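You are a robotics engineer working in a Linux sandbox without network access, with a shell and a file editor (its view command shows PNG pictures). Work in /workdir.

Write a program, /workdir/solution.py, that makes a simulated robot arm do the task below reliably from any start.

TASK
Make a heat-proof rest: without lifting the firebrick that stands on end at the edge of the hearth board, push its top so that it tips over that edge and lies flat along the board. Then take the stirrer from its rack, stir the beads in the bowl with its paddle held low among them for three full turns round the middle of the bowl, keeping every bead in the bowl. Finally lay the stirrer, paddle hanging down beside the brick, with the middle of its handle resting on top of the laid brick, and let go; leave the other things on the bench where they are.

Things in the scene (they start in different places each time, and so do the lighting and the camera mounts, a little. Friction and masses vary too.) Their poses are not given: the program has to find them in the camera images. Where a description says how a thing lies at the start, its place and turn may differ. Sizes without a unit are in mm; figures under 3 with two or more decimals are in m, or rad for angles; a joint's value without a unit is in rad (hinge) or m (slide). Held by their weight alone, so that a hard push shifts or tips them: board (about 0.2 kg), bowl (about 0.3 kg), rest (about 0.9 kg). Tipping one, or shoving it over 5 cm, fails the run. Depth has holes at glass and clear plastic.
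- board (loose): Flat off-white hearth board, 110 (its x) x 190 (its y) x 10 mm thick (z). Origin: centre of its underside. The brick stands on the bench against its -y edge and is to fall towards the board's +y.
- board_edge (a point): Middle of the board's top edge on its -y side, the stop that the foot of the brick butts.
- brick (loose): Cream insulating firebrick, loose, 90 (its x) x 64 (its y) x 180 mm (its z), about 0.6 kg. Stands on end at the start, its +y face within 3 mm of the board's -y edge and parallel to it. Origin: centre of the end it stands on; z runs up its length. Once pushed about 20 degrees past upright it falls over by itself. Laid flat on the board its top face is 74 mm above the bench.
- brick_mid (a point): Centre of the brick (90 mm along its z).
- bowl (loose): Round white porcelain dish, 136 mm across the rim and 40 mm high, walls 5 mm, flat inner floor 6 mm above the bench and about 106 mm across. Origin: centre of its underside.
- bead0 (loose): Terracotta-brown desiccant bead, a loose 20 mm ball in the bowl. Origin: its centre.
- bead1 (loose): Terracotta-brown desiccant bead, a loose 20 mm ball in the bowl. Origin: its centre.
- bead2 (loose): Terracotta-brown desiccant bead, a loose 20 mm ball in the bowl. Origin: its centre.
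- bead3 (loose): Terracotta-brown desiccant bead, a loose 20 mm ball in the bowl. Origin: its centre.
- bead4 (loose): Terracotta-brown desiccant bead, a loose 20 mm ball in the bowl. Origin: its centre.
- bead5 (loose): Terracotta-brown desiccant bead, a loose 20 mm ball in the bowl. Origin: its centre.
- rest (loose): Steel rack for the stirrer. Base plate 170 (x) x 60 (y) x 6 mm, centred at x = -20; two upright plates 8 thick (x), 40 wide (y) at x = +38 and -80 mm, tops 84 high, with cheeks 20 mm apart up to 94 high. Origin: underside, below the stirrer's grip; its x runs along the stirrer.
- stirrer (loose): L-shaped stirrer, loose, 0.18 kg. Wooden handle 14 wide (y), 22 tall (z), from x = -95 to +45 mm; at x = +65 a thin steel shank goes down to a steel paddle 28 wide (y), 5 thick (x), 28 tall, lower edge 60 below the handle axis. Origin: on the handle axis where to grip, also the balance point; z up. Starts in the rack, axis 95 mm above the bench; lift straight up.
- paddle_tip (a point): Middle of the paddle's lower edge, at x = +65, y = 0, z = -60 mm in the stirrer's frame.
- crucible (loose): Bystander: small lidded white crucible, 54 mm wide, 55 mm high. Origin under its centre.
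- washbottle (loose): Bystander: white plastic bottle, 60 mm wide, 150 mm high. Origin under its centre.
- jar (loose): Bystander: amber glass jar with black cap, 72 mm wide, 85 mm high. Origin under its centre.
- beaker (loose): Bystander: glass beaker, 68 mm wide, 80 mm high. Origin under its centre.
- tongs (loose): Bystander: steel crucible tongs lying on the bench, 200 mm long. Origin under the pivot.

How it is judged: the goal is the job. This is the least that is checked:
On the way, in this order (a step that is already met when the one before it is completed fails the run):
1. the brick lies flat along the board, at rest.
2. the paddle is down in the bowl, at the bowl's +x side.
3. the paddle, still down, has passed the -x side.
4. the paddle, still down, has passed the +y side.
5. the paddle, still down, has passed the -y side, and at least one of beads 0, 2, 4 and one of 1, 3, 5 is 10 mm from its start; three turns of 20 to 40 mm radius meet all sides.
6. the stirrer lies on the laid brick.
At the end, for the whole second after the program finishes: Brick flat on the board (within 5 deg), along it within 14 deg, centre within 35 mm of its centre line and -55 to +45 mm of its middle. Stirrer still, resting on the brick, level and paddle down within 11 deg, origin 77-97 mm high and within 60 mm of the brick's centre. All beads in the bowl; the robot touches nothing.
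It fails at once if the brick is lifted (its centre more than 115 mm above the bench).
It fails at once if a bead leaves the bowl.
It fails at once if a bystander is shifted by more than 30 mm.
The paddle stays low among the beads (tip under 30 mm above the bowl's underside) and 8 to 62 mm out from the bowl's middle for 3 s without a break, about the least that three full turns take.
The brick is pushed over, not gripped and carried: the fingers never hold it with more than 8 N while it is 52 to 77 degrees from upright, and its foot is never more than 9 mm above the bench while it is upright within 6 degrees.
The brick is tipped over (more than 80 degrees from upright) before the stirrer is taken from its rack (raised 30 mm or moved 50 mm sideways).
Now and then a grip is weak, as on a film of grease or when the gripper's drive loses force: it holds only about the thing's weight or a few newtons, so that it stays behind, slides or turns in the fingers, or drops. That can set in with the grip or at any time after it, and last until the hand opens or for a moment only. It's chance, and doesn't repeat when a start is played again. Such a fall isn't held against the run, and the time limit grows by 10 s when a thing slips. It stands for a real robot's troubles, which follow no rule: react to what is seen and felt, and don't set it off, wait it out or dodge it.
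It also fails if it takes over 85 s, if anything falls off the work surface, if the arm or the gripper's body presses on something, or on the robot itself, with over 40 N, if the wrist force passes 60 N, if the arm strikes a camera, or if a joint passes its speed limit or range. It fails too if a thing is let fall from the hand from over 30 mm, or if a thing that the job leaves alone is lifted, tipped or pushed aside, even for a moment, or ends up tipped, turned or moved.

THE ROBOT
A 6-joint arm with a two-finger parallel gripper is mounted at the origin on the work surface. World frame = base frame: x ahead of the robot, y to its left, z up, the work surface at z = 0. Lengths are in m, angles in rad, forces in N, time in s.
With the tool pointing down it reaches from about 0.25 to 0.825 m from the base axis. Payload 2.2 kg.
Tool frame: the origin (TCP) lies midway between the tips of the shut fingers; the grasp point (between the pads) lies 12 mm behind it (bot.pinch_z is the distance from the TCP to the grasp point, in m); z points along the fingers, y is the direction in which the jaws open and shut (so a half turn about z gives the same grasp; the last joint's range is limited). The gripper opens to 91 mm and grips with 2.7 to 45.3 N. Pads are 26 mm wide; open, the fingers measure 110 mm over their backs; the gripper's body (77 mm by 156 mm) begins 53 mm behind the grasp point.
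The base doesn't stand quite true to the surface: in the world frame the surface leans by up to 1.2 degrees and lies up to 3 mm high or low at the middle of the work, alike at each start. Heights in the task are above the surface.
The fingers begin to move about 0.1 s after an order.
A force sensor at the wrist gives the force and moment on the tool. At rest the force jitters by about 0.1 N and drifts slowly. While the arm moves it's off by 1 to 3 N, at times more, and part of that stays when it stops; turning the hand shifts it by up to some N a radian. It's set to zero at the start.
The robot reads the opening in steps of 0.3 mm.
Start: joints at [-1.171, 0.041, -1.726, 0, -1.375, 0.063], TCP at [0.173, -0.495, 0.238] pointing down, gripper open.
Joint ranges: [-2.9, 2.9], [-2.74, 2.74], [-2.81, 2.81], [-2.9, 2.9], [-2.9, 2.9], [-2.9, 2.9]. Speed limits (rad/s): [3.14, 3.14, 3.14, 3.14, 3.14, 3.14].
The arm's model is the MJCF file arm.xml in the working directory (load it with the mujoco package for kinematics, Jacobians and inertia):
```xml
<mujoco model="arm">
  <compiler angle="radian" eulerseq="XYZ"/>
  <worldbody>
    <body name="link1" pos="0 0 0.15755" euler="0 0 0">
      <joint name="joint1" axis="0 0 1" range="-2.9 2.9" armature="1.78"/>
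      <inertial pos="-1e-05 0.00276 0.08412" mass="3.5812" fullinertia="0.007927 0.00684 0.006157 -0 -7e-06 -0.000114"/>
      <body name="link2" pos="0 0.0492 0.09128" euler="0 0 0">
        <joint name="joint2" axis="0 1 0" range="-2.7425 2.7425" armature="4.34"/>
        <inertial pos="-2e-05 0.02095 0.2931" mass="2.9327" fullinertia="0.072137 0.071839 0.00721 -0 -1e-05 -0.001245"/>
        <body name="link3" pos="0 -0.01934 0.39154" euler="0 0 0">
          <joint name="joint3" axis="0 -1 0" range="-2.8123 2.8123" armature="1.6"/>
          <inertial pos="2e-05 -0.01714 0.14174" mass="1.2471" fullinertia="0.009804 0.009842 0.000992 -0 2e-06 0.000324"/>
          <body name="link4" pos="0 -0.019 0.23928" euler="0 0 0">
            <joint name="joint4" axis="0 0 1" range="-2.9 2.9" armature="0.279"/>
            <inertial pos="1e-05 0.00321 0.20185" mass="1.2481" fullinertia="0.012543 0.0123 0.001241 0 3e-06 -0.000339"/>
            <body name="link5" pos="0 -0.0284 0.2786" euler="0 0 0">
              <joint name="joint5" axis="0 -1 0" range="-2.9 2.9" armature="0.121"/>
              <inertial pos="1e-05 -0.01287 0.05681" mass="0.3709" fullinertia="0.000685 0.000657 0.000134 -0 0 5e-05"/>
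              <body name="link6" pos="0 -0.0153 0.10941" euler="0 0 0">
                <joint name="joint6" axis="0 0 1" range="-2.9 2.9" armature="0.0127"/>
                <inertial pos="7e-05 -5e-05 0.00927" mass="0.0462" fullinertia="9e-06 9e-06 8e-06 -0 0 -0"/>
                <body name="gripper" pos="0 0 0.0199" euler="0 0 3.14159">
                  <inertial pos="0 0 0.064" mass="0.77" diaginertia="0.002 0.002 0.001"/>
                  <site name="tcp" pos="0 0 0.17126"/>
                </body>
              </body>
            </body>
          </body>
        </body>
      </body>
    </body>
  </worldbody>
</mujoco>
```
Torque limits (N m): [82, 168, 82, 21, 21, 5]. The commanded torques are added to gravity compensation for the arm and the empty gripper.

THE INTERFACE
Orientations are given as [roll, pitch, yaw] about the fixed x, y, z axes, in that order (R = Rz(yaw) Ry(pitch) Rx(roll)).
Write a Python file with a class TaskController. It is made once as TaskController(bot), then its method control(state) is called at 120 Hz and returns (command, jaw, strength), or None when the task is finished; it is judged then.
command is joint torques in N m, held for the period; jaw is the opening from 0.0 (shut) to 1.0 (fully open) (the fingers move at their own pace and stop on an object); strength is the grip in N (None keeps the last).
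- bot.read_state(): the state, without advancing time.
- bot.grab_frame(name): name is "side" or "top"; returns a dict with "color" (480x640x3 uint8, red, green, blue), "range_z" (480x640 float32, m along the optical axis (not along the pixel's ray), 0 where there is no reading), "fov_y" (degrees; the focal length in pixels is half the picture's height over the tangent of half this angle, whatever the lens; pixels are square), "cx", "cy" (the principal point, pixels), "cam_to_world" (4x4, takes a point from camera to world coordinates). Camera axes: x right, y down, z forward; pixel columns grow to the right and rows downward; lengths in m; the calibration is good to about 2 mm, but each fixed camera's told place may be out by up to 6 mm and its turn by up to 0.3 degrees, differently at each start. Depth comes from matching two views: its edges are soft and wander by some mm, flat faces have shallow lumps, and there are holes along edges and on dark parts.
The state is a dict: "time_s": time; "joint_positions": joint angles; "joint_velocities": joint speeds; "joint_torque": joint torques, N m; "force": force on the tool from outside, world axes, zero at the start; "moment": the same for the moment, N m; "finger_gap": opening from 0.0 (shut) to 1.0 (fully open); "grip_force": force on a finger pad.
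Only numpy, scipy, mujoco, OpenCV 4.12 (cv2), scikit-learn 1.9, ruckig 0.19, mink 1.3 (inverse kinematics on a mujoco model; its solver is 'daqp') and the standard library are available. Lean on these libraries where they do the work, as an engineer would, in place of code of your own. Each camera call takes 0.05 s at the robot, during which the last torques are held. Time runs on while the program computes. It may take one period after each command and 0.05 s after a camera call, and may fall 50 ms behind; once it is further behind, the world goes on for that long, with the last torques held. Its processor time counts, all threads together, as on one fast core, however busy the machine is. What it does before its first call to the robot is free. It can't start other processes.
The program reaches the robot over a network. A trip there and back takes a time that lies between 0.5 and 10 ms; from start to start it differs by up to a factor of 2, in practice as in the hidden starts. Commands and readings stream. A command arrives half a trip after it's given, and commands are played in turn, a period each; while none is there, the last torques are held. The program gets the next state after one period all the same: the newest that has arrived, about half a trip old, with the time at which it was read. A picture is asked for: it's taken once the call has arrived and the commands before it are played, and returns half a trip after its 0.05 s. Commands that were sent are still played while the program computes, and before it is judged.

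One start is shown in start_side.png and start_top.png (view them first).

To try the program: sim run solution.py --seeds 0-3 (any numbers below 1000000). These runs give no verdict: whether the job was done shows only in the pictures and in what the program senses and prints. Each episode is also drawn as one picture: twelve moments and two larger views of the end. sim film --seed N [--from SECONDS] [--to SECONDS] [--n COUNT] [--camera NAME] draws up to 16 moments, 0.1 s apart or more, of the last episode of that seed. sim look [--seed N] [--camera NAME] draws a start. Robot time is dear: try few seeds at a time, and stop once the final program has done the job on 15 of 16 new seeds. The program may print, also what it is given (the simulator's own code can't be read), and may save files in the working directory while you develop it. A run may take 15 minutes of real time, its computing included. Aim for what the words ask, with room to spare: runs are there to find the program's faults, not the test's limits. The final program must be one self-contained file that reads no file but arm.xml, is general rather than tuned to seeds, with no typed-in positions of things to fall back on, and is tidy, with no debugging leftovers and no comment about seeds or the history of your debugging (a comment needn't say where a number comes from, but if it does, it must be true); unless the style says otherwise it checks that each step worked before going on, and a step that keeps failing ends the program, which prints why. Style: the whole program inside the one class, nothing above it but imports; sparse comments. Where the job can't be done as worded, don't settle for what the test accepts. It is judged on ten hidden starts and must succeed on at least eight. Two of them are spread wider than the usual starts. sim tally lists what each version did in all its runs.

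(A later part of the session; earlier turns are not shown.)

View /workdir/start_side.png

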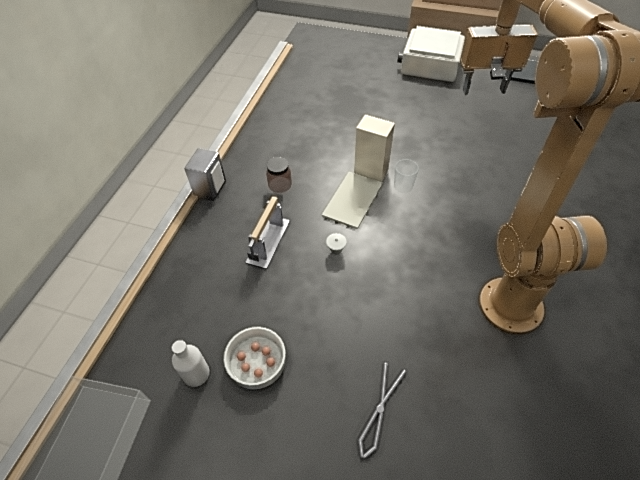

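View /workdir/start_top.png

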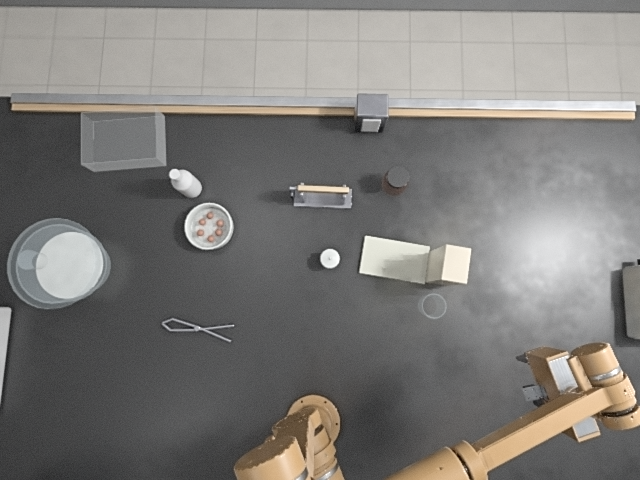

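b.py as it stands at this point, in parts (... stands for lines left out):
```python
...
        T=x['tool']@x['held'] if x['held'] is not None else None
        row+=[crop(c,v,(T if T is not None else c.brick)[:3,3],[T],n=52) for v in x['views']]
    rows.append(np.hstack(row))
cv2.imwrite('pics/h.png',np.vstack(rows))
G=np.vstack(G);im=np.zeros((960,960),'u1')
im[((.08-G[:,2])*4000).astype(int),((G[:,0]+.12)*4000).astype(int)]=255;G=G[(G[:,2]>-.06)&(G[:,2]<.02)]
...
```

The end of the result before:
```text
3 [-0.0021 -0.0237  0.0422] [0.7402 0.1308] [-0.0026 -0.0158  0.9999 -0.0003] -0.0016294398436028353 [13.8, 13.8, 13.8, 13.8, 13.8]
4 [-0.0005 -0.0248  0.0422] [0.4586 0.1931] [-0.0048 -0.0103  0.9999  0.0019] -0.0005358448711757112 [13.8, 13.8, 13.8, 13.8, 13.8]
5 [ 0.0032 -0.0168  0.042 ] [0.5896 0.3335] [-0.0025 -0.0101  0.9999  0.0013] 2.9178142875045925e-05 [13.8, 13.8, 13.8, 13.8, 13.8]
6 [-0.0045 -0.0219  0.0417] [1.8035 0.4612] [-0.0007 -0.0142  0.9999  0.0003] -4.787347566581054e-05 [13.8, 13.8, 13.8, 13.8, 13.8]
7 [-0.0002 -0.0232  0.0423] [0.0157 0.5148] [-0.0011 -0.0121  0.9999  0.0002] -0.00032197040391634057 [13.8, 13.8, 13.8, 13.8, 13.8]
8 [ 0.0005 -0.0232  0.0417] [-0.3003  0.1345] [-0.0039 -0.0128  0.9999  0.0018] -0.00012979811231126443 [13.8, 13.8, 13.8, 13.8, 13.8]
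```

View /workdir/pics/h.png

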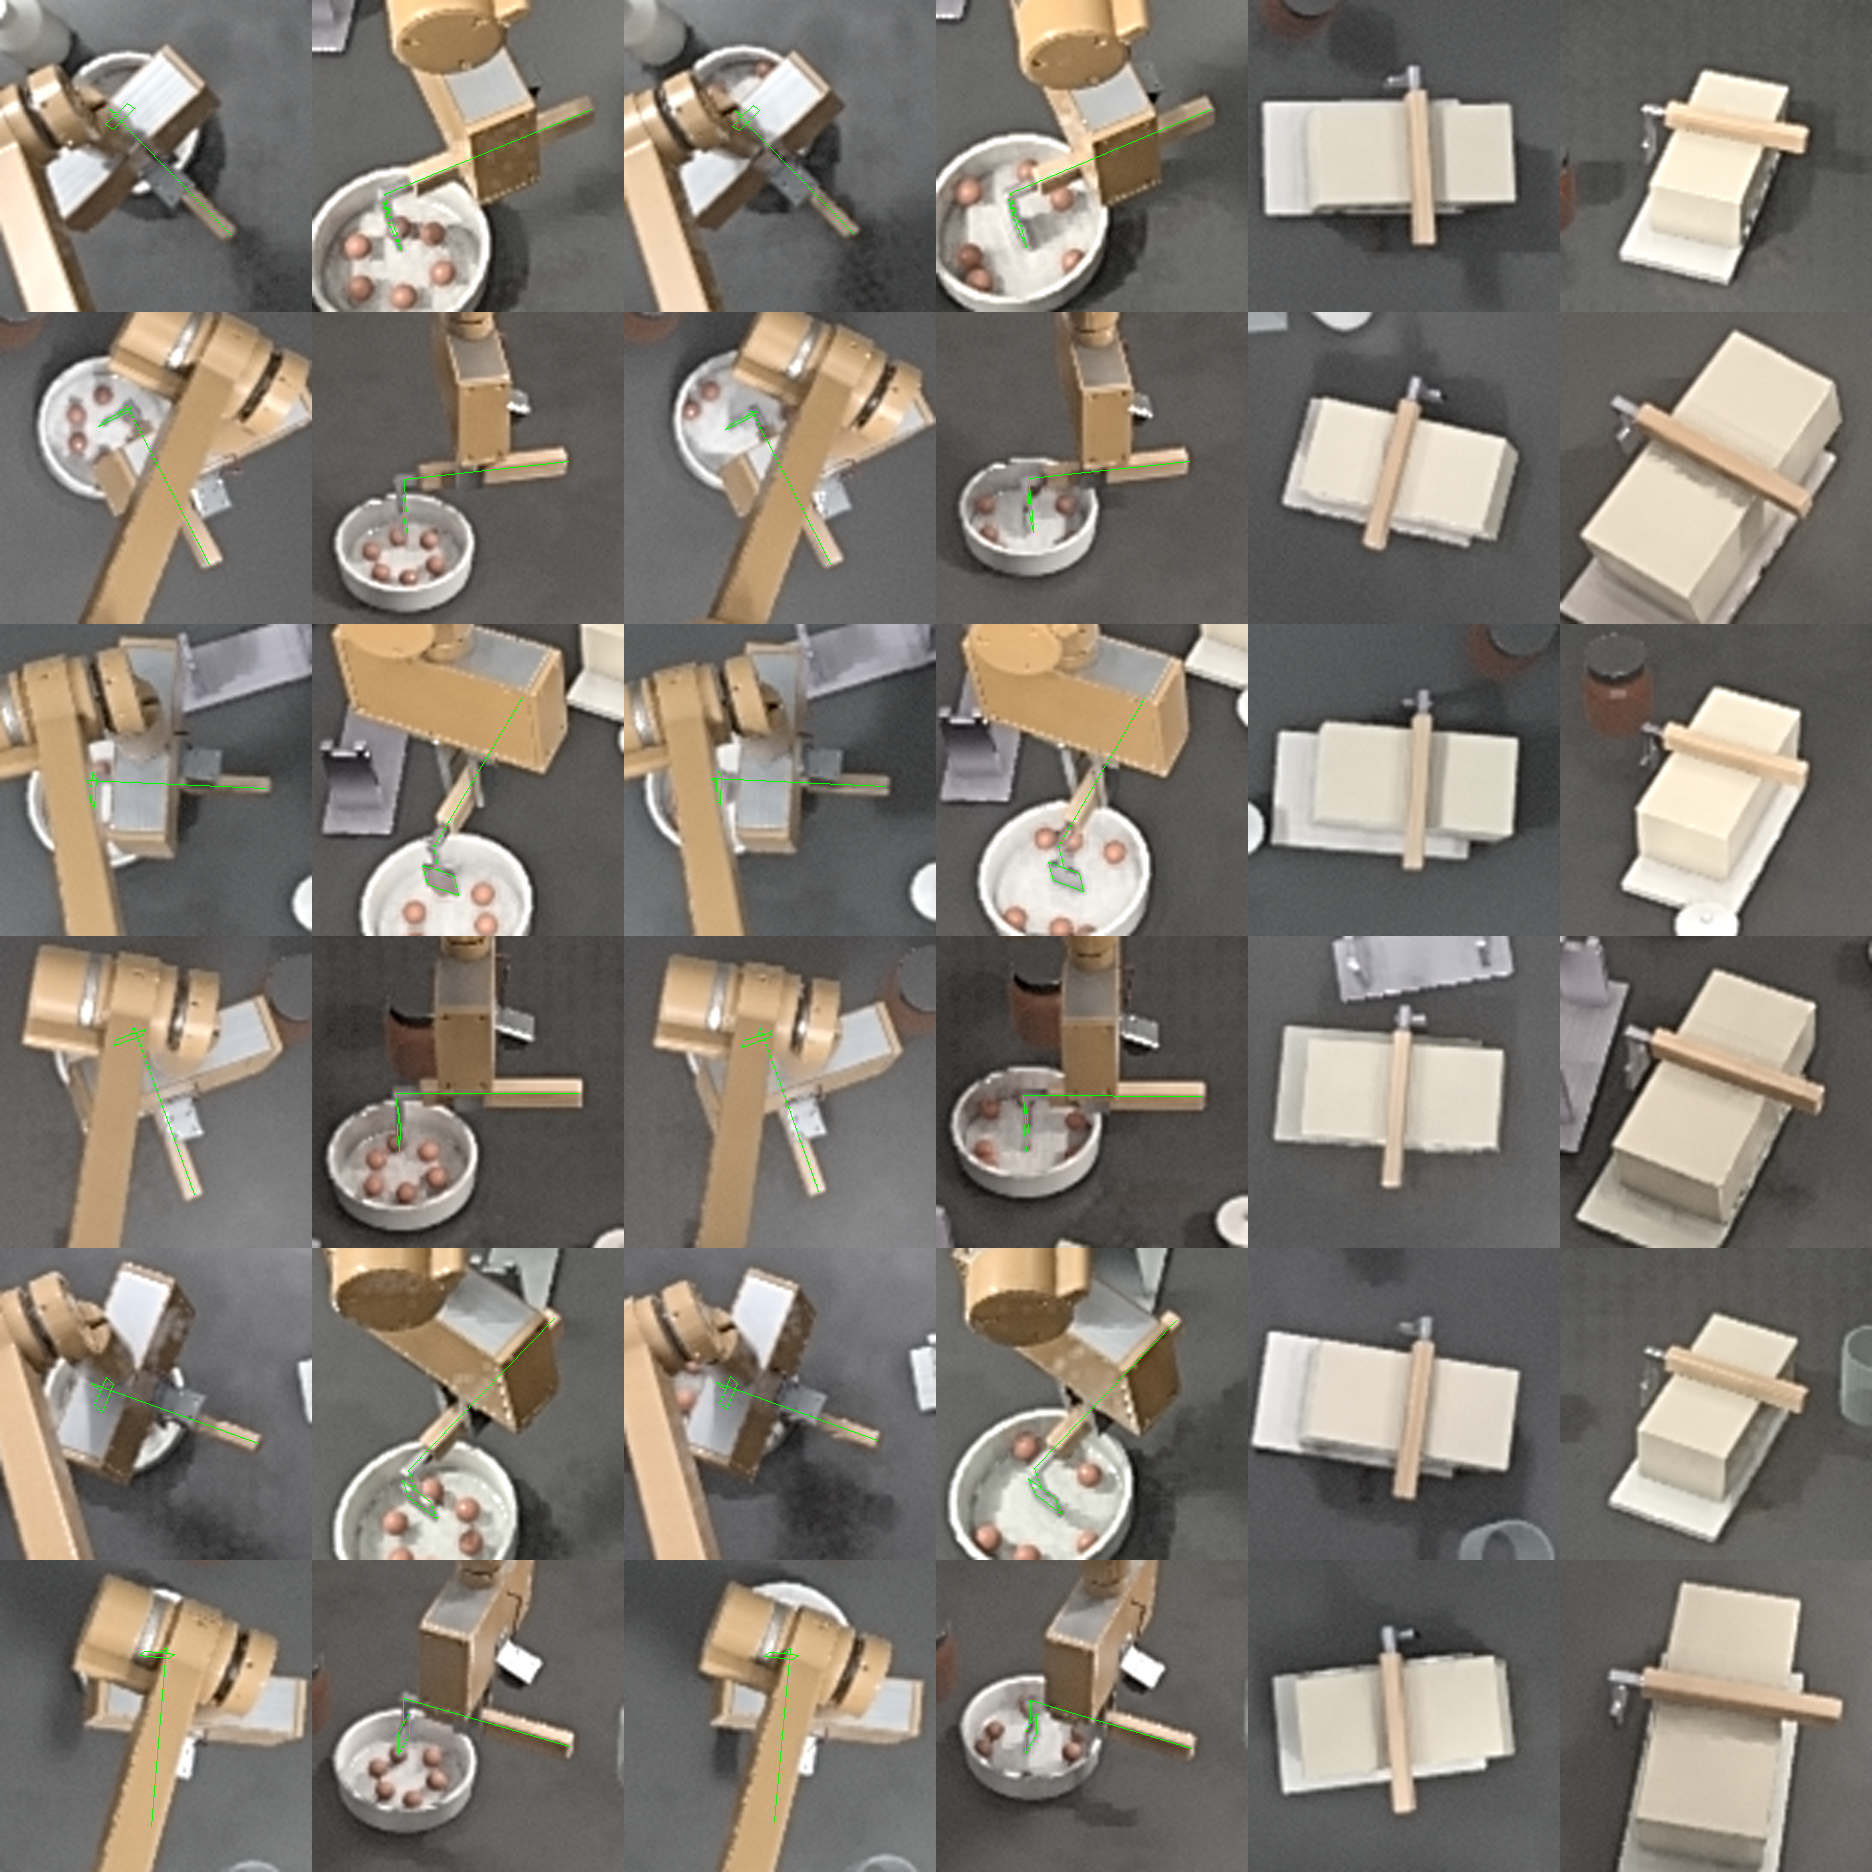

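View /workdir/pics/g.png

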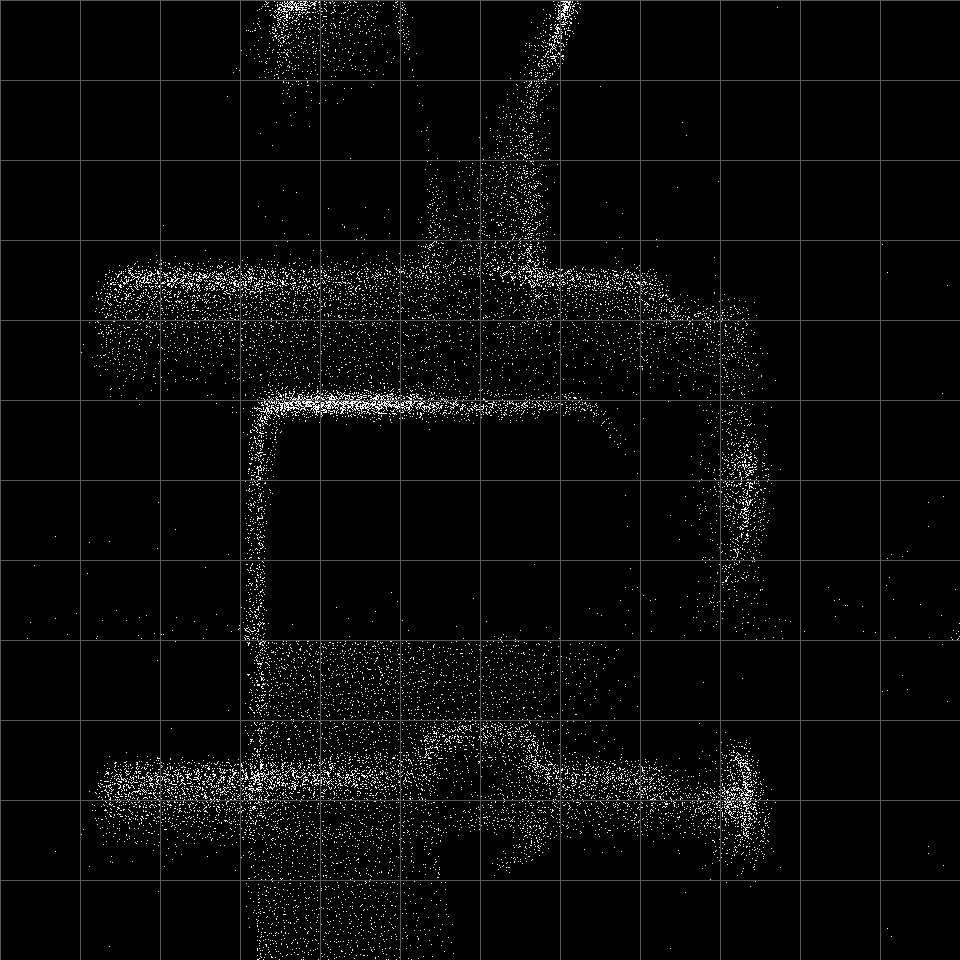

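```bash
cd /workdir; cp solution.py v1.bak; cat > e2.py <<'E'
from ed import *
s=open('solution.py').read()
a=s.index('    # ---- The job ----');b=s.index('    # ---- Motion ----')
job='''    # ---- The job ----

    def job(self):
        self.gap = 0.0
        self.calibrate((yield from self.look()))
        yield from self.tip_brick()
        stirrer = yield from self.survey(self.learn_scene)
        yield from self.gauge_height()
        for _ in range(7):
            try:
                yield from self.handle_stirrer(stirrer)
            except self.Setback as reason:
                print(f"Recovering: {reason}.")
                self.held = None
                yield from self.brake()
                yield from self.back_off()
            yield from self.park()
            stirrer = yield from self.survey(self.update_scene)
            if self.stirred and self.rests_on_brick(stirrer):
                return
        raise self.Failure("the stirrer keeps slipping or landing badly")

    def survey(self, interpret):
        """Looks until `interpret` can make sense of the pictures."""
        for tries_left in (2, 1, 0):
            try:
                return interpret((yield from self.look(3)))
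            except self.Failure:
                if not tries_left:
                    raise

    def tip_brick(self):
        for _ in range(4):
            views = yield from self.look()
            brick = self.find_standing_brick(views)
            if brick is not None:
                self.board = brick @ self.pose((0, 0.1285, -0.09))
                self.parts = {"others": self.solid(self.seen_things(views))}
                yield from self.push_over(brick)
                yield from self.park()
            elif self.board is not None and self.find_laid_brick(views):
                return
        raise self.Failure("the standing brick and its board are not seen" if self.board is None
                           else "the brick does not lie flat along the board")

    def push_over(self, brick):
        """Pushes high on the back face with shut fingers, along the arc that the face takes."""
        edge = brick @ self.pose((0, 0.032, -0.09))
        bearing = np.arctan2(brick[1, 3], brick[0, 3])
        flip = np.pi * (abs(self.wrap(self.yaw(brick) - bearing)) > np.pi / 2)

        def fingers(lean, standoff=0.008):
            contact = self.apply(self.pose(turn=(-lean, 0, 0)), np.array([0, -0.064, 0.16]))
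            return edge @ self.downward(contact - [0, standoff, 0], flip)

        yield from self.travel(self.raised(fingers(0, 0.03), 0.05))
        yield from self.move(fingers(0, 0.03))
        yield from self.move(fingers(0), 0.05, 0.15)
        for s in self.profile(0.6, 0.3):
            yield self.servo(self.ik_near(fingers(s * np.radians(32))))

    def gauge_height(self):
        """Corrects the cameras' idea of the bench height by touching the laid brick."""
        x, y = self.brick[:2, 3]
        above = self.downward((x, y, self.BRICK_TOP + 0.016), np.arctan2(y, x))
        yield from self.travel(self.raised(above, 0.03))
        yield from self.move(above)
        if not (yield from self.touch(0.032)):
            raise self.Failure("the top of the brick is not where it was seen")
        error = self.tool()[2, 3] - self.BRICK_TOP
        self.bench_to_world = self.bench_to_world @ self.pose((0, 0, error))
        yield from self.back_off()

    def handle_stirrer(self, stirrer):
        """Picks the stirrer up, does what that grip allows, and puts it down."""
        kind, grip = self.choose_grip(stirrer, ("upright", "paddle", "sideways"))
        if kind is None:
            raise self.Failure("the stirrer lies where it cannot be gripped")
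        yield from self.pick(stirrer, grip)
        if kind == "sideways":
            yield from self.carry_to(self.bench_spot(stirrer))
        elif kind == "paddle":
            yield from self.carry_to(self.brick_spot(self.held, (-0.05, 0.05)))
        elif (yield from self.has_slipped()):
            yield from self.put_down(stirrer @ np.linalg.inv(self.held))
        else:
            if not self.stirred:
                yield from self.stir()
            yield from self.lay()

    def pick(self, stirrer, grip):
        grasp = stirrer @ grip
        ready = grasp @ self.pose((0, 0, -0.05))
        self.gap = self.OPEN_GAP
        yield from self.travel(ready)
        yield from self.move(ready)
        if (yield from self.guarded(self.move(grasp, 0.09), 10)):
            raise self.Setback("the fingers met something on the way to the stirrer")
        yield from self.set_gap(0.0)
        if self.hand_is_empty() or self.state["grip_force"] < 0.5 * self.GRIP:
            yield from self.set_gap(self.OPEN_GAP)
            raise self.Setback("the grip did not take")
        self.held = np.linalg.inv(grip)
        del self.parts["stirrer"]
        yield from self.move(self.raised(grasp, 0.08), 0.12)

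    def has_slipped(self):
        """Looks at the stirrer in the hand, and notes its new place there if it has moved."""
        yield from self.wait(0.05)
        for _ in range(2):
            held = self.find_held_stirrer((yield from self.look()))
            if held is None:
                return False
            ends = np.array([self.PADDLE_TIP, [-0.095, 0, 0]])
            shift = np.linalg.norm(self.apply(held, ends) - self.apply(self.held, ends), axis=1)
            if shift.max() < 0.008:
                return False
        print(f"The stirrer has moved {1000 * shift.max():.0f} mm in the fingers.")
        self.held = held
        return True

    def stir(self):
        middle = self.bowl_spot()
        above = self.raised(middle, 0.055)
        yield from self.travel(above)
        if (yield from self.has_slipped()):
            return
        yield from self.move(above)
        # A bead under the paddle stops the descent; another way in is then tried.
        for entry in 0.016 * np.array([(0, 0, 0), (1, 0, 0), (0, 1, 0), (-1, 0, 0), (0, -1, 0)]):
            low = self.pose(entry) @ middle
            yield from self.move(self.raised(low, 0.022), 0.12, 0.15)
            if not (yield from self.guarded(self.move(low, 0.035, 0.1), 4.5)):
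                break
        else:
            raise self.Failure("the paddle cannot get down among the beads")
        jammed = yield from self.guarded(self.circle(middle, entry), 10)
        self.stirred = not jammed and not (yield from self.has_slipped())
        yield from self.move(self.raised(self.fk(self.q), 0.07), 0.14)

    def circle(self, middle, entry):
        """Half a turn spirals out, over three are at full radius and a quarter spirals in."""
        turns = 3.9
        for s in self.profile(0.55 / turns, 0.4):
            done = s * turns
            out, back = np.sin(np.clip([done / 0.5, (turns - done) / 0.25], 0, 1) * np.pi / 2)
            spoke = np.array([np.cos(2 * np.pi * done), -np.sin(2 * np.pi * done), 0])
            offset = (1 - out) * entry + out * back * self.STIR_RADIUS * spoke
            yield self.servo(self.ik_near(self.pose(offset) @ middle))

    def lay(self):
        places = np.linspace(-0.02, 0.02, 5)
        goal = self.required(self.brick_spot(self.held, places))
        yield from self.travel(self.raised(goal, 0.06))
        if (yield from self.has_slipped()):
            yield from self.carry_to(self.brick_spot(self.held, places))
        else:
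            yield from self.put_down(goal)

    def carry_to(self, goal):
        yield from self.travel(self.raised(self.required(goal), 0.06))
        yield from self.put_down(goal)

    def put_down(self, goal):
        """Lowers the stirrer until it is felt to rest on something, and only then lets go."""
        yield from self.move(self.raised(goal, self.fk(self.q)[2, 3] - goal[2, 3]))
        if not (yield from self.guarded(self.move(self.raised(goal, 0.01), 0.15), 9)):
            if not (yield from self.touch(0.04)):
                raise self.Failure("nothing is felt under the stirrer")
        self.held = None
        yield from self.set_gap(self.state["finger_gap"] * self.FULL_GAP + 0.018)
        yield from self.back_off()

    def rests_on_brick(self, stirrer):
        x, y, z = self.local(self.brick, stirrer[:3, 3])
        return self.tilt(stirrer) < 0.19 and np.hypot(x, y) < 0.035 and abs(z - 0.043) < 0.007

    def hand_is_empty(self):
        return self.state["finger_gap"] * self.FULL_GAP < 0.0025

    # ---- Choosing poses ----

    def required(self, pose):
        if pose is None:
            raise self.Failure("there is no free place for the stirrer within reach")
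        return pose

    def grips(self, kind):
        """Tool poses in the stirrer's frame, best first.

        Gripping the paddle's faces on the slant lets the hand stand a fallen stirrer up.
        """
        if kind == "paddle":
            return [self.pose((0.065, 0, -0.045), (side * slant, 0, 0))
                    @ self.downward((0, 0, 0), -side * np.pi / 2)
                    for slant in (0.84, 0.72, 0.95) for side in (1, -1)]
        rolls = {"upright": [(0, 0.008)],
                 "sideways": [(np.pi / 2, 0.004), (-np.pi / 2, 0.004), (np.pi, 0.007)]}[kind]
        return [self.pose((along, 0, 0), (roll, 0, 0)) @ self.pose(turn=(0, pitch, 0))
                @ self.downward((0, 0, -depth), flip)
                for along, pitch, (roll, depth), flip in itertools.product(
                    (0, -0.015, 0.015, -0.03, -0.045, -0.06), (0, 0.4, -0.4), rolls, (0, np.pi))]

    def choose_grip(self, stirrer, kinds):
        body, obstacles = self.body_points(None), self.obstacles("stirrer")
        for kind in kinds:
            for grip in self.grips(kind):
                tool = stirrer @ grip
                points = self.apply(tool, body)
                if (tool[2, 2] < -0.55 and points[:, 2].min() > 0.001
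                        and self.clearance(points, obstacles, 0.006) >= 0.006
                        and self.workable(tool)
                        and (kind != "paddle"
                             or self.brick_spot(np.linalg.inv(grip), (-0.05, 0.05)) is not None)):
                    return kind, grip
        return None, None

    def workable(self, tool):
        joints = (self.reach(self.raised(tool, height)) for height in (0, 0.12))
        return all(q is not None and abs(q[5]) < 2.7 and -2.3 < q[4] < -0.3 for q in joints)

    def roomiest(self, options, held, obstacles, enough):
        """The workable tool pose with the most room, from (stirrer pose, penalty) pairs."""
        body, grip = self.body_points(held), np.linalg.inv(held)
        scored = []
        for pose, penalty in options:
            tool = pose @ grip
            room = self.clearance(self.apply(tool, body), obstacles, enough)
            if room > 0.005:
                scored.append((penalty + 0.002 * abs(self.wrist_roll(tool) - self.q[5]) - room, tool))
        scored.sort(key=lambda option: option[0])
        return next((tool for _, tool in scored if self.workable(tool)), None)

    def bowl_spot(self):
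        options = [(self.level([*self.bowl, self.STIR_HEIGHT], yaw) @ self.pose(-self.PADDLE_TIP), 0)
                   for yaw in np.radians(np.arange(0, 360, 10))]
        return self.required(self.roomiest(options, self.held, self.obstacles("bowl"),
                                           self.STIR_RADIUS + 0.03))

    def brick_spot(self, held, places):
        """Tool pose that lays the stirrer across the brick, at one of `places` along it."""
        top = self.level([*self.brick[:2, 3], self.BRICK_TOP + 0.011], self.yaw(self.brick))
        hand = self.local(held, self.sample(self.HAND, 0.02))
        options = []
        for side, along, skew in itertools.product((0, np.pi), places, np.linspace(-0.3, 0.3, 5)):
            pose = top @ self.level((0, along, 0), side + skew) @ self.pose((0.012, 0, 0))
            if self.distance(self.LAID_BRICK, self.brick, self.apply(pose, hand)).min() > 0.006:
                options.append((pose, 0.3 * abs(along) + 0.02 * abs(skew)))
        return self.roomiest(options, held, self.obstacles("brick", "board", "stirrer"), 0.035)

    def bench_spot(self, stirrer):
        """Tool pose that lays the stirrer on its side on clear bench, its paddle within reach."""
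        shape = self.sample(self.STIRRER, 0.015)
        roll = self.pose(turn=(np.copysign(1.71, stirrer[2, 1]), 0, 0))
        spots = [self.level((r * np.cos(bearing), r * np.sin(bearing), 0.009), bearing + flip) @ roll
                 for r, bearing, flip in itertools.product(
                     np.arange(0.36, 0.7, 0.04), np.arange(-1, 1, 0.08), (0, np.pi))]
        spots.sort(key=lambda spot: np.linalg.norm(spot[:2, 3] - stirrer[:2, 3])
                   + 0.1 * abs(self.wrap(self.yaw(spot) - self.yaw(stirrer))))
        body, obstacles = self.body_points(self.held), self.obstacles()
        for spot in spots:
            tool = spot @ np.linalg.inv(self.held)
            if (self.clearance(self.apply(spot, shape), self.clutter, 0.035) >= 0.035
                    and self.clearance(self.apply(tool, body), obstacles, 0.035) >= 0.035
                    and self.workable(tool) and self.choose_grip(spot, ("paddle",))[0]):
                return tool
        return None

'''
open('solution.py','w').write(s[:a]+job+s[b:])
rep('''    class Failure(Exception):
        pass

    class Slip(Exception):
        pass
''','''    class Failure(Exception):
        """The job cannot go on."""

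    class Setback(Exception):
        """The hand is empty; the stirrer has to be found and gripped again."""
''')
rep("from collections import deque\n","")
rep("        self.forces = deque(maxlen=36)\n","")
rep('''        self.forces.append(state["force"])\n''',"")
rep("    GRIP_DEPTH = 0.008\n","    BRICK_TOP = 0.074\n")
rep("    GRIP = 45.0\n","    OPEN_GAP = 0.036\n    GRIP = 45.0\n")
rep("""[0, 0, -240, 35, 35, 70]]) / 1000
    FINGERS = np.array([[0, 0, -34, 13, 28, 34]]) / 1000""","""[0, 0, -215, 28, 28, 45], [0, 0, -300, 60, 60, 40]]) / 1000
    FINGERS = np.array([[0, -23, -34, 13, 5, 34], [0, 23, -34, 13, 5, 34]]) / 1000""")
rep("    STIRRER = np","    BOARD = np.array([[0, 0, 5, 55, 95, 5]]) / 1000\n    STIRRER = np")
rep("""        self.held = None
        self.script""","""        self.board = self.brick = self.bowl = self.rack = None
        self.parts = {}
        self.clutter = None
        self.held = None
        self.stirred = False
        self.script""")
rep("""    def servo(self, q):
""","""    def servo(self, q):
        if self.held is not None and self.hand_is_empty():
            raise self.Setback("the stirrer slipped out of the fingers")
        if np.linalg.norm(self.state["force"]) > 55:
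            raise self.Failure("the hand ran into something")
""")
setm('touch','''
    def guarded(self, motion, limit):
        """Runs a motion, but stops if the force changes by `limit`; returns whether it did."""
        resting = yield from self.resting_force()
        change = np.zeros(3)
        for torque in motion:
            yield torque
            change += 0.5 * (self.state["force"] - resting - change)
            if np.linalg.norm(change) > limit:
                self.q = np.array(self.state["joint_positions"])
                self.integral[:] = 0
                yield from self.wait(0.1)
                return True
        return False

    def resting_force(self):
        forces = []
        for torque in self.wait(0.07):
            yield torque
            forces.append(self.state["force"])
        return np.mean(forces[3:], 0)

    def touch(self, depth):
        """Lowers the tool by up to `depth`; returns whether it came to bear on something."""
        bottom = self.raised(self.fk(self.q), -depth)
        yield from self.wait(0.08)
        free = yield from self.resting_force()
        for _ in range(6):
            if not (yield from self.guarded(self.move(bottom, 0.016, 0.1), 3)):
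                break
            if ((yield from self.resting_force()) - free)[2] > 2:
                return True
        return False

    def brake(self):
        speed = self.speed
        for share in np.linspace(1, 0, 24):
            yield self.servo(self.q + share * speed * self.DT)

    def back_off(self):
        yield from self.move(self.fk(self.q) @ self.pose((0, 0, -0.05)), 0.25, 0.2)
''')
rep("""        duration = max(np.linalg.norm(shift) / speed, np.linalg.norm(turn) / 0.8, 0.05)
""","""        duration = max(np.linalg.norm(shift) / speed, np.linalg.norm(turn) / 0.8, 1e-4)
""")
setm('travel','''
    def travel(self, goal):
        """Brings the tool to `goal`, or over it, by the lowest path that clears everything."""
        start = self.fk(self.q)
        body, obstacles = self.body_points(self.held), self.obstacles()
        for height in np.arange(min(start[2, 3], goal[2, 3]), 0.42, 0.02):
            first, last = (self.raised(end, max(height - end[2, 3], 0)) for end in (start, goal))
            q_first, q_last = self.ik(first, self.q, 10), self.reach(last)
            if q_last is None:
                continue
            swept = np.vstack([self.apply(self.fk(q), body)
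                               for q in np.linspace(q_first, q_last, 30)])
            swept = swept[swept[:, 2] < max(0.23, swept[:, 2].min() + 0.01)]
            if swept[:, 2].min() > 0.025 and self.clearance(swept, obstacles, 0.025) >= 0.025:
                yield from self.move(first)
                yield from self.swing(q_last)
                return
        raise self.Failure("there is no clear path to the next pose")
''')
rep("""        roll = np.clip(self.wrap(bearing - self.yaw(target)), -2.7, 2.7)
""","""        roll = np.clip(self.wrist_roll(target), -2.7, 2.7)
""")
rep("""    def reach(self""","""    def wrist_roll(self, tool):
        return self.wrap(np.arctan2(tool[1, 3], tool[0, 3]) - self.yaw(tool))

    def reach(self""")
rep("self.sample(self.FINGERS, 0.02)]","self.sample(self.FINGERS, 0.012)]")
setm('clearance','''
    def obstacles(self, *ignored):
        return cKDTree(np.vstack([p for name, p in self.parts.items() if name not in ignored]))

    @staticmethod
    def clearance(points, obstacles, enough):
        return min(enough, obstacles.query(points, distance_upper_bound=enough)[0].min())
''')
rep('''                    raise self.Failure("the board is not seen beside the brick")''','''                    continue''')
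setm('find_laid_brick','''
    def find_laid_brick(self, views):
        """Notes where the brick lies; returns whether that is flat along the board."""
        top = self.cloud(views[:1], 0.066, 0.082)
        top = top[(abs(self.local(self.board, top)[:, :2]) < [0.09, 0.16]).all(1)][::3]
        guesses = [self.board @ self.level((x, y, 0.042), yaw) for x, y, yaw in itertools.product(
            np.linspace(-0.03, 0.03, 7), np.linspace(-0.06, 0.05, 12), np.linspace(-0.2, 0.2, 5))]
        covered = [(abs(self.local(g, top)[:, :2]) < [0.045, 0.09]).all(1).sum() for g in guesses]
        if max(covered) < 400:
            return False
        guess = guesses[np.argmax(covered)]
        points = self.cloud(views, 0.02, 0.1)
        points = points[self.distance(self.LAID_BRICK, guess, points) < 0.012]
        self.brick = self.fit(self.LAID_BRICK, guess, points[::3], range(6))[0]
        lie = np.linalg.solve(self.board, self.brick)
        return (self.tilt(lie) < np.radians(5) and abs(self.yaw(lie)) < np.radians(14)
                and abs(lie[0, 3]) < 0.035 and -0.055 < lie[1, 3] < 0.045)
''')
rep("""        return pose if support > 150 else None
""","""        if support < 150:
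            raise self.Failure("the stirrer is not seen in its rack")
        return pose
""")
setm('map_obstacles','''
    def fit_stirrer(self, views, guesses, points, free):
        """The best of several fits, marked down for parts that a camera sees straight through."""
        surface = self.sample(self.STIRRER * [1, 1, 1, 1, 0.6, 0.6], 0.005)
        fits = []
        for guess in guesses:
            pose, support = self.fit(self.STIRRER, guess, points, free)
            placed = self.apply(pose, surface)
            absent = sum((self.depth_behind(view, placed) > 0.012).sum() for view in views)
            fits.append((pose, support - 0.5 * absent - (placed[:, 2] < 0).sum()))
        return max(fits, key=lambda fit: fit[1])

    def find_held_stirrer(self, views):
        """The stirrer's pose in the tool frame, or None if too little of it is seen."""
        tool = self.tool()
        points = self.cloud(views, 0.005, 0.5)
        x, y, z = self.local(tool, points).T
        fingers = (abs(x) < 0.018) & (z < 0.005)
        points = points[(abs(y) < 0.02) & (np.hypot(x, z) < 0.17) & (z > -0.055) & ~fingers]
        points = points[self.unexplained(points)]
        if len(points) < 40:
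            return None
        guesses = [tool @ self.held @ self.pose(turn=(0, pitch, 0))
                   for pitch in (0, 0.4, -0.4, 0.9, -0.9)]
        pose, score = self.fit_stirrer(views, guesses, points, (0, 2, 4))
        return np.linalg.solve(tool, pose) if score > 30 else None

    def find_loose_stirrer(self, views):
        """The stirrer however it lies: a line through its wood, then a fit for each way round."""
        points, colors = [], []
        for view in views:
            mask = view.valid & (view.points[..., 2] > 0.006) & (view.points[..., 2] < 0.2)
            grey = view.color[view.valid & (abs(view.points[..., 2]) < 0.003)][::20].mean(0)
            points.append(view.points[mask])
            colors.append(view.color[mask] / grey)
        points, colors = np.vstack(points), np.vstack(colors)
        loose = self.unexplained(points)
        points, (red, green, blue) = points[loose], colors[loose].T
        bead = (green < 0.86 * red) & (red - green > 1.7 * (green - blue))
        wood = points[(blue < 0.87 * red) & ~bead]
        if len(wood) < 40:
            raise self.Failure("the stirrer is not seen")
        handle = wood[:0]
        for a, b in np.random.default_rng(0).choice(wood, (200, 2)):
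            if np.linalg.norm(b - a) > 0.04:
                off_line = np.linalg.norm(np.cross(wood - a, b - a), axis=1) / np.linalg.norm(b - a)
                near = (off_line < 0.012) & (np.linalg.norm(wood - (a + b) / 2, axis=1) < 0.1)
                handle = max(handle, wood[near], key=len)
        if len(handle) < 40:
            raise self.Failure("the stirrer's handle is not seen")
        axis = np.linalg.eigh(np.cov(handle.T))[1][:, 2]
        centre = handle.mean(0)
        centre += axis * np.percentile((handle - centre) @ axis, (2, 98)).mean() - [0, 0, 0.006]
        line = (self.level(centre, np.arctan2(axis[1], axis[0]))
                @ self.pose(turn=(0, -np.arcsin(axis[2]), 0)))
        guesses = [line @ self.level((0, 0, 0), flip) @ self.pose((0.025, 0, 0), (roll, 0, 0))
                   for flip in (0, np.pi) for roll in np.radians(np.arange(0, 360, 30))]
        points = points[~bead & (np.linalg.norm(points - centre, axis=1) < 0.125)]
        pose, score = self.fit_stirrer(views, guesses, points, range(6))
        if score < 80:
            raise self.Failure("how the stirrer lies cannot be made out")
        return pose

    # ---- Scene model ----

    def learn_scene(self, views):
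        """Maps everything on the bench once the brick is down; returns the stirrer's pose."""
        self.rack = self.find_racked_stirrer(views)
        self.bowl = self.find_bowl(views)
        points = self.seen_things(views)
        known = np.minimum(self.fixture_distance(points),
                           self.distance(self.STIRRER, self.rack, points)) < 0.012
        known |= np.linalg.norm(points[:, :2] - self.bowl, axis=1) < 0.07
        self.parts = {"others": self.solid(points[~known])}
        # Things too flat to show in depth, like the tongs, still show as sharp edges.
        top = views[0]
        contrast = cv2.morphologyEx(top.color.mean(2), cv2.MORPH_GRADIENT, np.ones((3, 3)))
        self.clutter = cKDTree(top.points[top.valid & (contrast > 40)])
        self.place_parts(self.rack)
        return self.rack

    def update_scene(self, views):
        if not self.find_laid_brick(views):
            raise self.Failure("the brick no longer lies flat along the board")
        self.bowl = self.find_bowl(views)
        stirrer = self.find_loose_stirrer(views)
        self.place_parts(stirrer)
        return stirrer

    def place_parts(self, stirrer):
        for name, boxes, pose in (("brick", self.LAID_BRICK, self.brick),
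                                  ("board", self.BOARD, self.board),
                                  ("rack", self.RACK, self.rack),
                                  ("stirrer", self.STIRRER, stirrer)):
            self.parts[name] = self.apply(pose, self.sample(boxes, 0.006))
        plan = np.mgrid[-14:15, -14:15].reshape(2, -1).T * 0.005
        radius = np.linalg.norm(plan, axis=1)
        tops = np.c_[plan + self.bowl, np.where(radius > 0.056, 0.04, 0.026)]
        self.parts["bowl"] = self.solid(tops[radius < 0.069])

    def fixture_distance(self, points):
        """Distance from the nearest of the brick, the board, the rack and the bowl."""
        radius, height = np.linalg.norm(points[:, :2] - self.bowl, axis=1), points[:, 2]
        wall = np.hypot(radius - np.interp(height, (0, 0.04), (0.056, 0.0655)),
                        np.maximum(height - 0.038, 0)) - 0.0025
        floor = np.maximum(radius - 0.056, height - 0.006)
        return np.min([wall, floor, self.distance(self.LAID_BRICK, self.brick, points),
                       self.distance(self.BOARD + [0, 0, 0, 0.005, 0.015, 0], self.board, points),
                       self.distance(self.RACK, self.rack, points)], 0)

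    def unexplained(self, points):
        others = cKDTree(self.parts["others"]).query(points, distance_upper_bound=0.012)[0]
        return np.isinf(others) & (self.fixture_distance(points) > 0.005)

    def seen_things(self, views):
        return np.vstack([self.cloud(views, 0.015, 0.2), self.find_glass(views)])

    @staticmethod
    def solid(points):
        """Points that fill the space under a surface."""
        points = points[np.argsort(-points[:, 2])]
        cells = np.round(points[:, :2] / 0.005) @ [1000, 1]
        tops = points[np.unique(cells, return_index=True)[1]]
        return np.vstack([tops[tops[:, 2] > drop] - [0, 0, drop]
                          for drop in np.arange(0, 0.2, 0.012)])
''')
E
python e2.py; cat > b.py <<'E'
from off import *
import sys
rows=[]
for s in sys.argv[1:]:
    c,L,S=load(s);T0=time.process_time()
    print(s,c.find_laid_brick(S[2]['views']));c.learn_scene(S[2]['views']);c.q=S[2]['q'];t1=time.process_time()
    k,g=c.choose_grip(c.rack,('upright',));print('  grip',k,g[:3,3],g[0,0])
    f0=c.fit_stirrer;sc=[];c.fit_stirrer=lambda *a:(sc.append(f0(*a)),sc[-1])[1]
    for x in S:
        if x['held'] is None: continue
        c.state={'joint_positions':x['q']};c.held=x['held'];h=c.find_held_stirrer(x['views'])
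        if h is None: print('  none');continue
        d=np.linalg.solve(c.held,h);e=np.array([c.PADDLE_TIP,[-.095,0,0]]);print('  held',(d[:3,3]*1e3).round(1),round(np.degrees(d[0,2]),1),(np.linalg.norm(c.apply(d,e)-e,axis=1)*1e3).round(1),int(sc[-1][1]))
    t2=time.process_time();b0=c.bowl;T=c.update_scene(S[-1]['views']);print('  end',c.local(c.brick,T[:3,3]),np.degrees(c.tilt(T)),int(sc[-1][1]),c.bowl-b0,np.round([t1-T0,t2-t1,time.process_time()-t2],2))
    im=np.zeros((500,630,3),'u1')
    for n,p in [('cl',c.clutter.data)]+list(c.parts.items()):
        p=p[abs(p[:,1])<.62];p=p[np.argsort(p[:,2])];im[499-(p[:,0]*500).astype(int),(315-p[:,1]*500).astype(int)]=cv2.applyColorMap(np.uint8(p[:,2]*1200),cv2.COLORMAP_TURBO)[:,0] if n=='others' else 70 if n=='cl' else 200
    rows.append(cv2.dilate(im,np.ones((2,2))))
cv2.imwrite('pics/h.png',np.vstack([np.hstack(rows[:3]),np.hstack(rows[3:6])]))
E
python b.py 3 4 5 6 7 8
```

View /workdir/pics/h.png

```text
3 True
  grip upright [ 0.     0.    -0.008] 1.0
  held [-0.7  0.  -1.1] 0.1 [1.5 1.1] 261
  held [-0.4 -0.  -2.3] 0.8 [3.5 1. ] 303
  held [ 0.4  0.  -2.4] -0.1 [2.3 2.6] 343
  held [ 3.  -0.  -2.9] 2.8 [6.  3.6] 189
  end [ 0.0123 -0.0012  0.0411] 2.0560483396981164 590 [ 0.0001 -0.0002] [0.14 0.24 0.77]
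4 True
  grip upright [ 0.     0.    -0.008] 1.0
  held [ 1.7  0.  -0.3] 0.1 [1.7 1.7] 222
  held [ 5.5  0.  -3.9] 3.5 [8. 6.] 189
  held [ 4.1 -0.  -1.8] 1.8 [4.4 4.3] 250
  held [ 2.7 -0.   0.8] 0.0 [2.8 2.8] 380
  end [0.0138 0.0015 0.0418] 1.1037667244512512 821 [0.0001 0.0003] [0.22 0.25 1.01]
5 True
  grip upright [ 0.     0.    -0.008] 1.0
  held [-0.   0.  -0.6] 0.7 [1.7 0.6] 263
  held [-1.   0.  -1.2] 0.4 [2.2 1.1] 195
  held [-0.8 -0.  -0.9] 0.1 [1.4 1.1] 225
  held [ 2.1 -0.  -2.4] 0.8 [3.5 2.4] 221
  end [ 0.0117 -0.0016  0.0417] 4.572561694719568 587 [-0.0003 -0.    ] [0.13 0.2  0.91]
6 True
  grip upright [ 0.     0.    -0.008] 1.0
  held [-1.4  0.  -1.3] 0.9 [3.3 1.4] 273
  held [ 1.1 -0.  -4. ] 2.4 [6.9 1.2] 243
  held [ 0.5 -0.  -0.8] -0.6 [1.1 1.8] 286
  held [-0.5  0.  -3.2] 1.7 [5.5 0.6] 326
  end [ 0.009  -0.0006  0.0424] 1.4730308927633737 780 [0.0002 0.0002] [0.27 0.23 0.78]
7 True
  grip upright [ 0.     0.    -0.008] 1.0
  held [ 0.4 -0.  -0.4] 0.7 [1.3 0.9] 249
  held [-0.3  0.  -1.5] 0.4 [2.1 1. ] 235
  held [-0.2 -0.  -1.9] 0.5 [2.5 1.2] 256
  held [ 1.2  0.  -2.2] 0.8 [3.1 1.5] 215
  end [ 0.0102 -0.0005  0.0418] 3.099260346148402 644 [0.0003 0.0003] [0.13 0.2  0.76]
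8 True
  grip upright [ 0.     0.    -0.008] 1.0
  held [ 0.7  0.  -1.6] 2.3 [4.6 2.4] 249
  held [ 1.8  0.  -7.3] 5.7 [14.2  3.1] 114
  held [-0.7 -0.  -2.4] 1.3 [4.3 0.7] 198
  held [ 1.4  0.  -2.9] 1.5 [4.5 1.5] 429
  end [ 0.011  -0.0001  0.0417] 3.057753606799785 861 [-0. -0.] [0.25 0.22 0.96]
```

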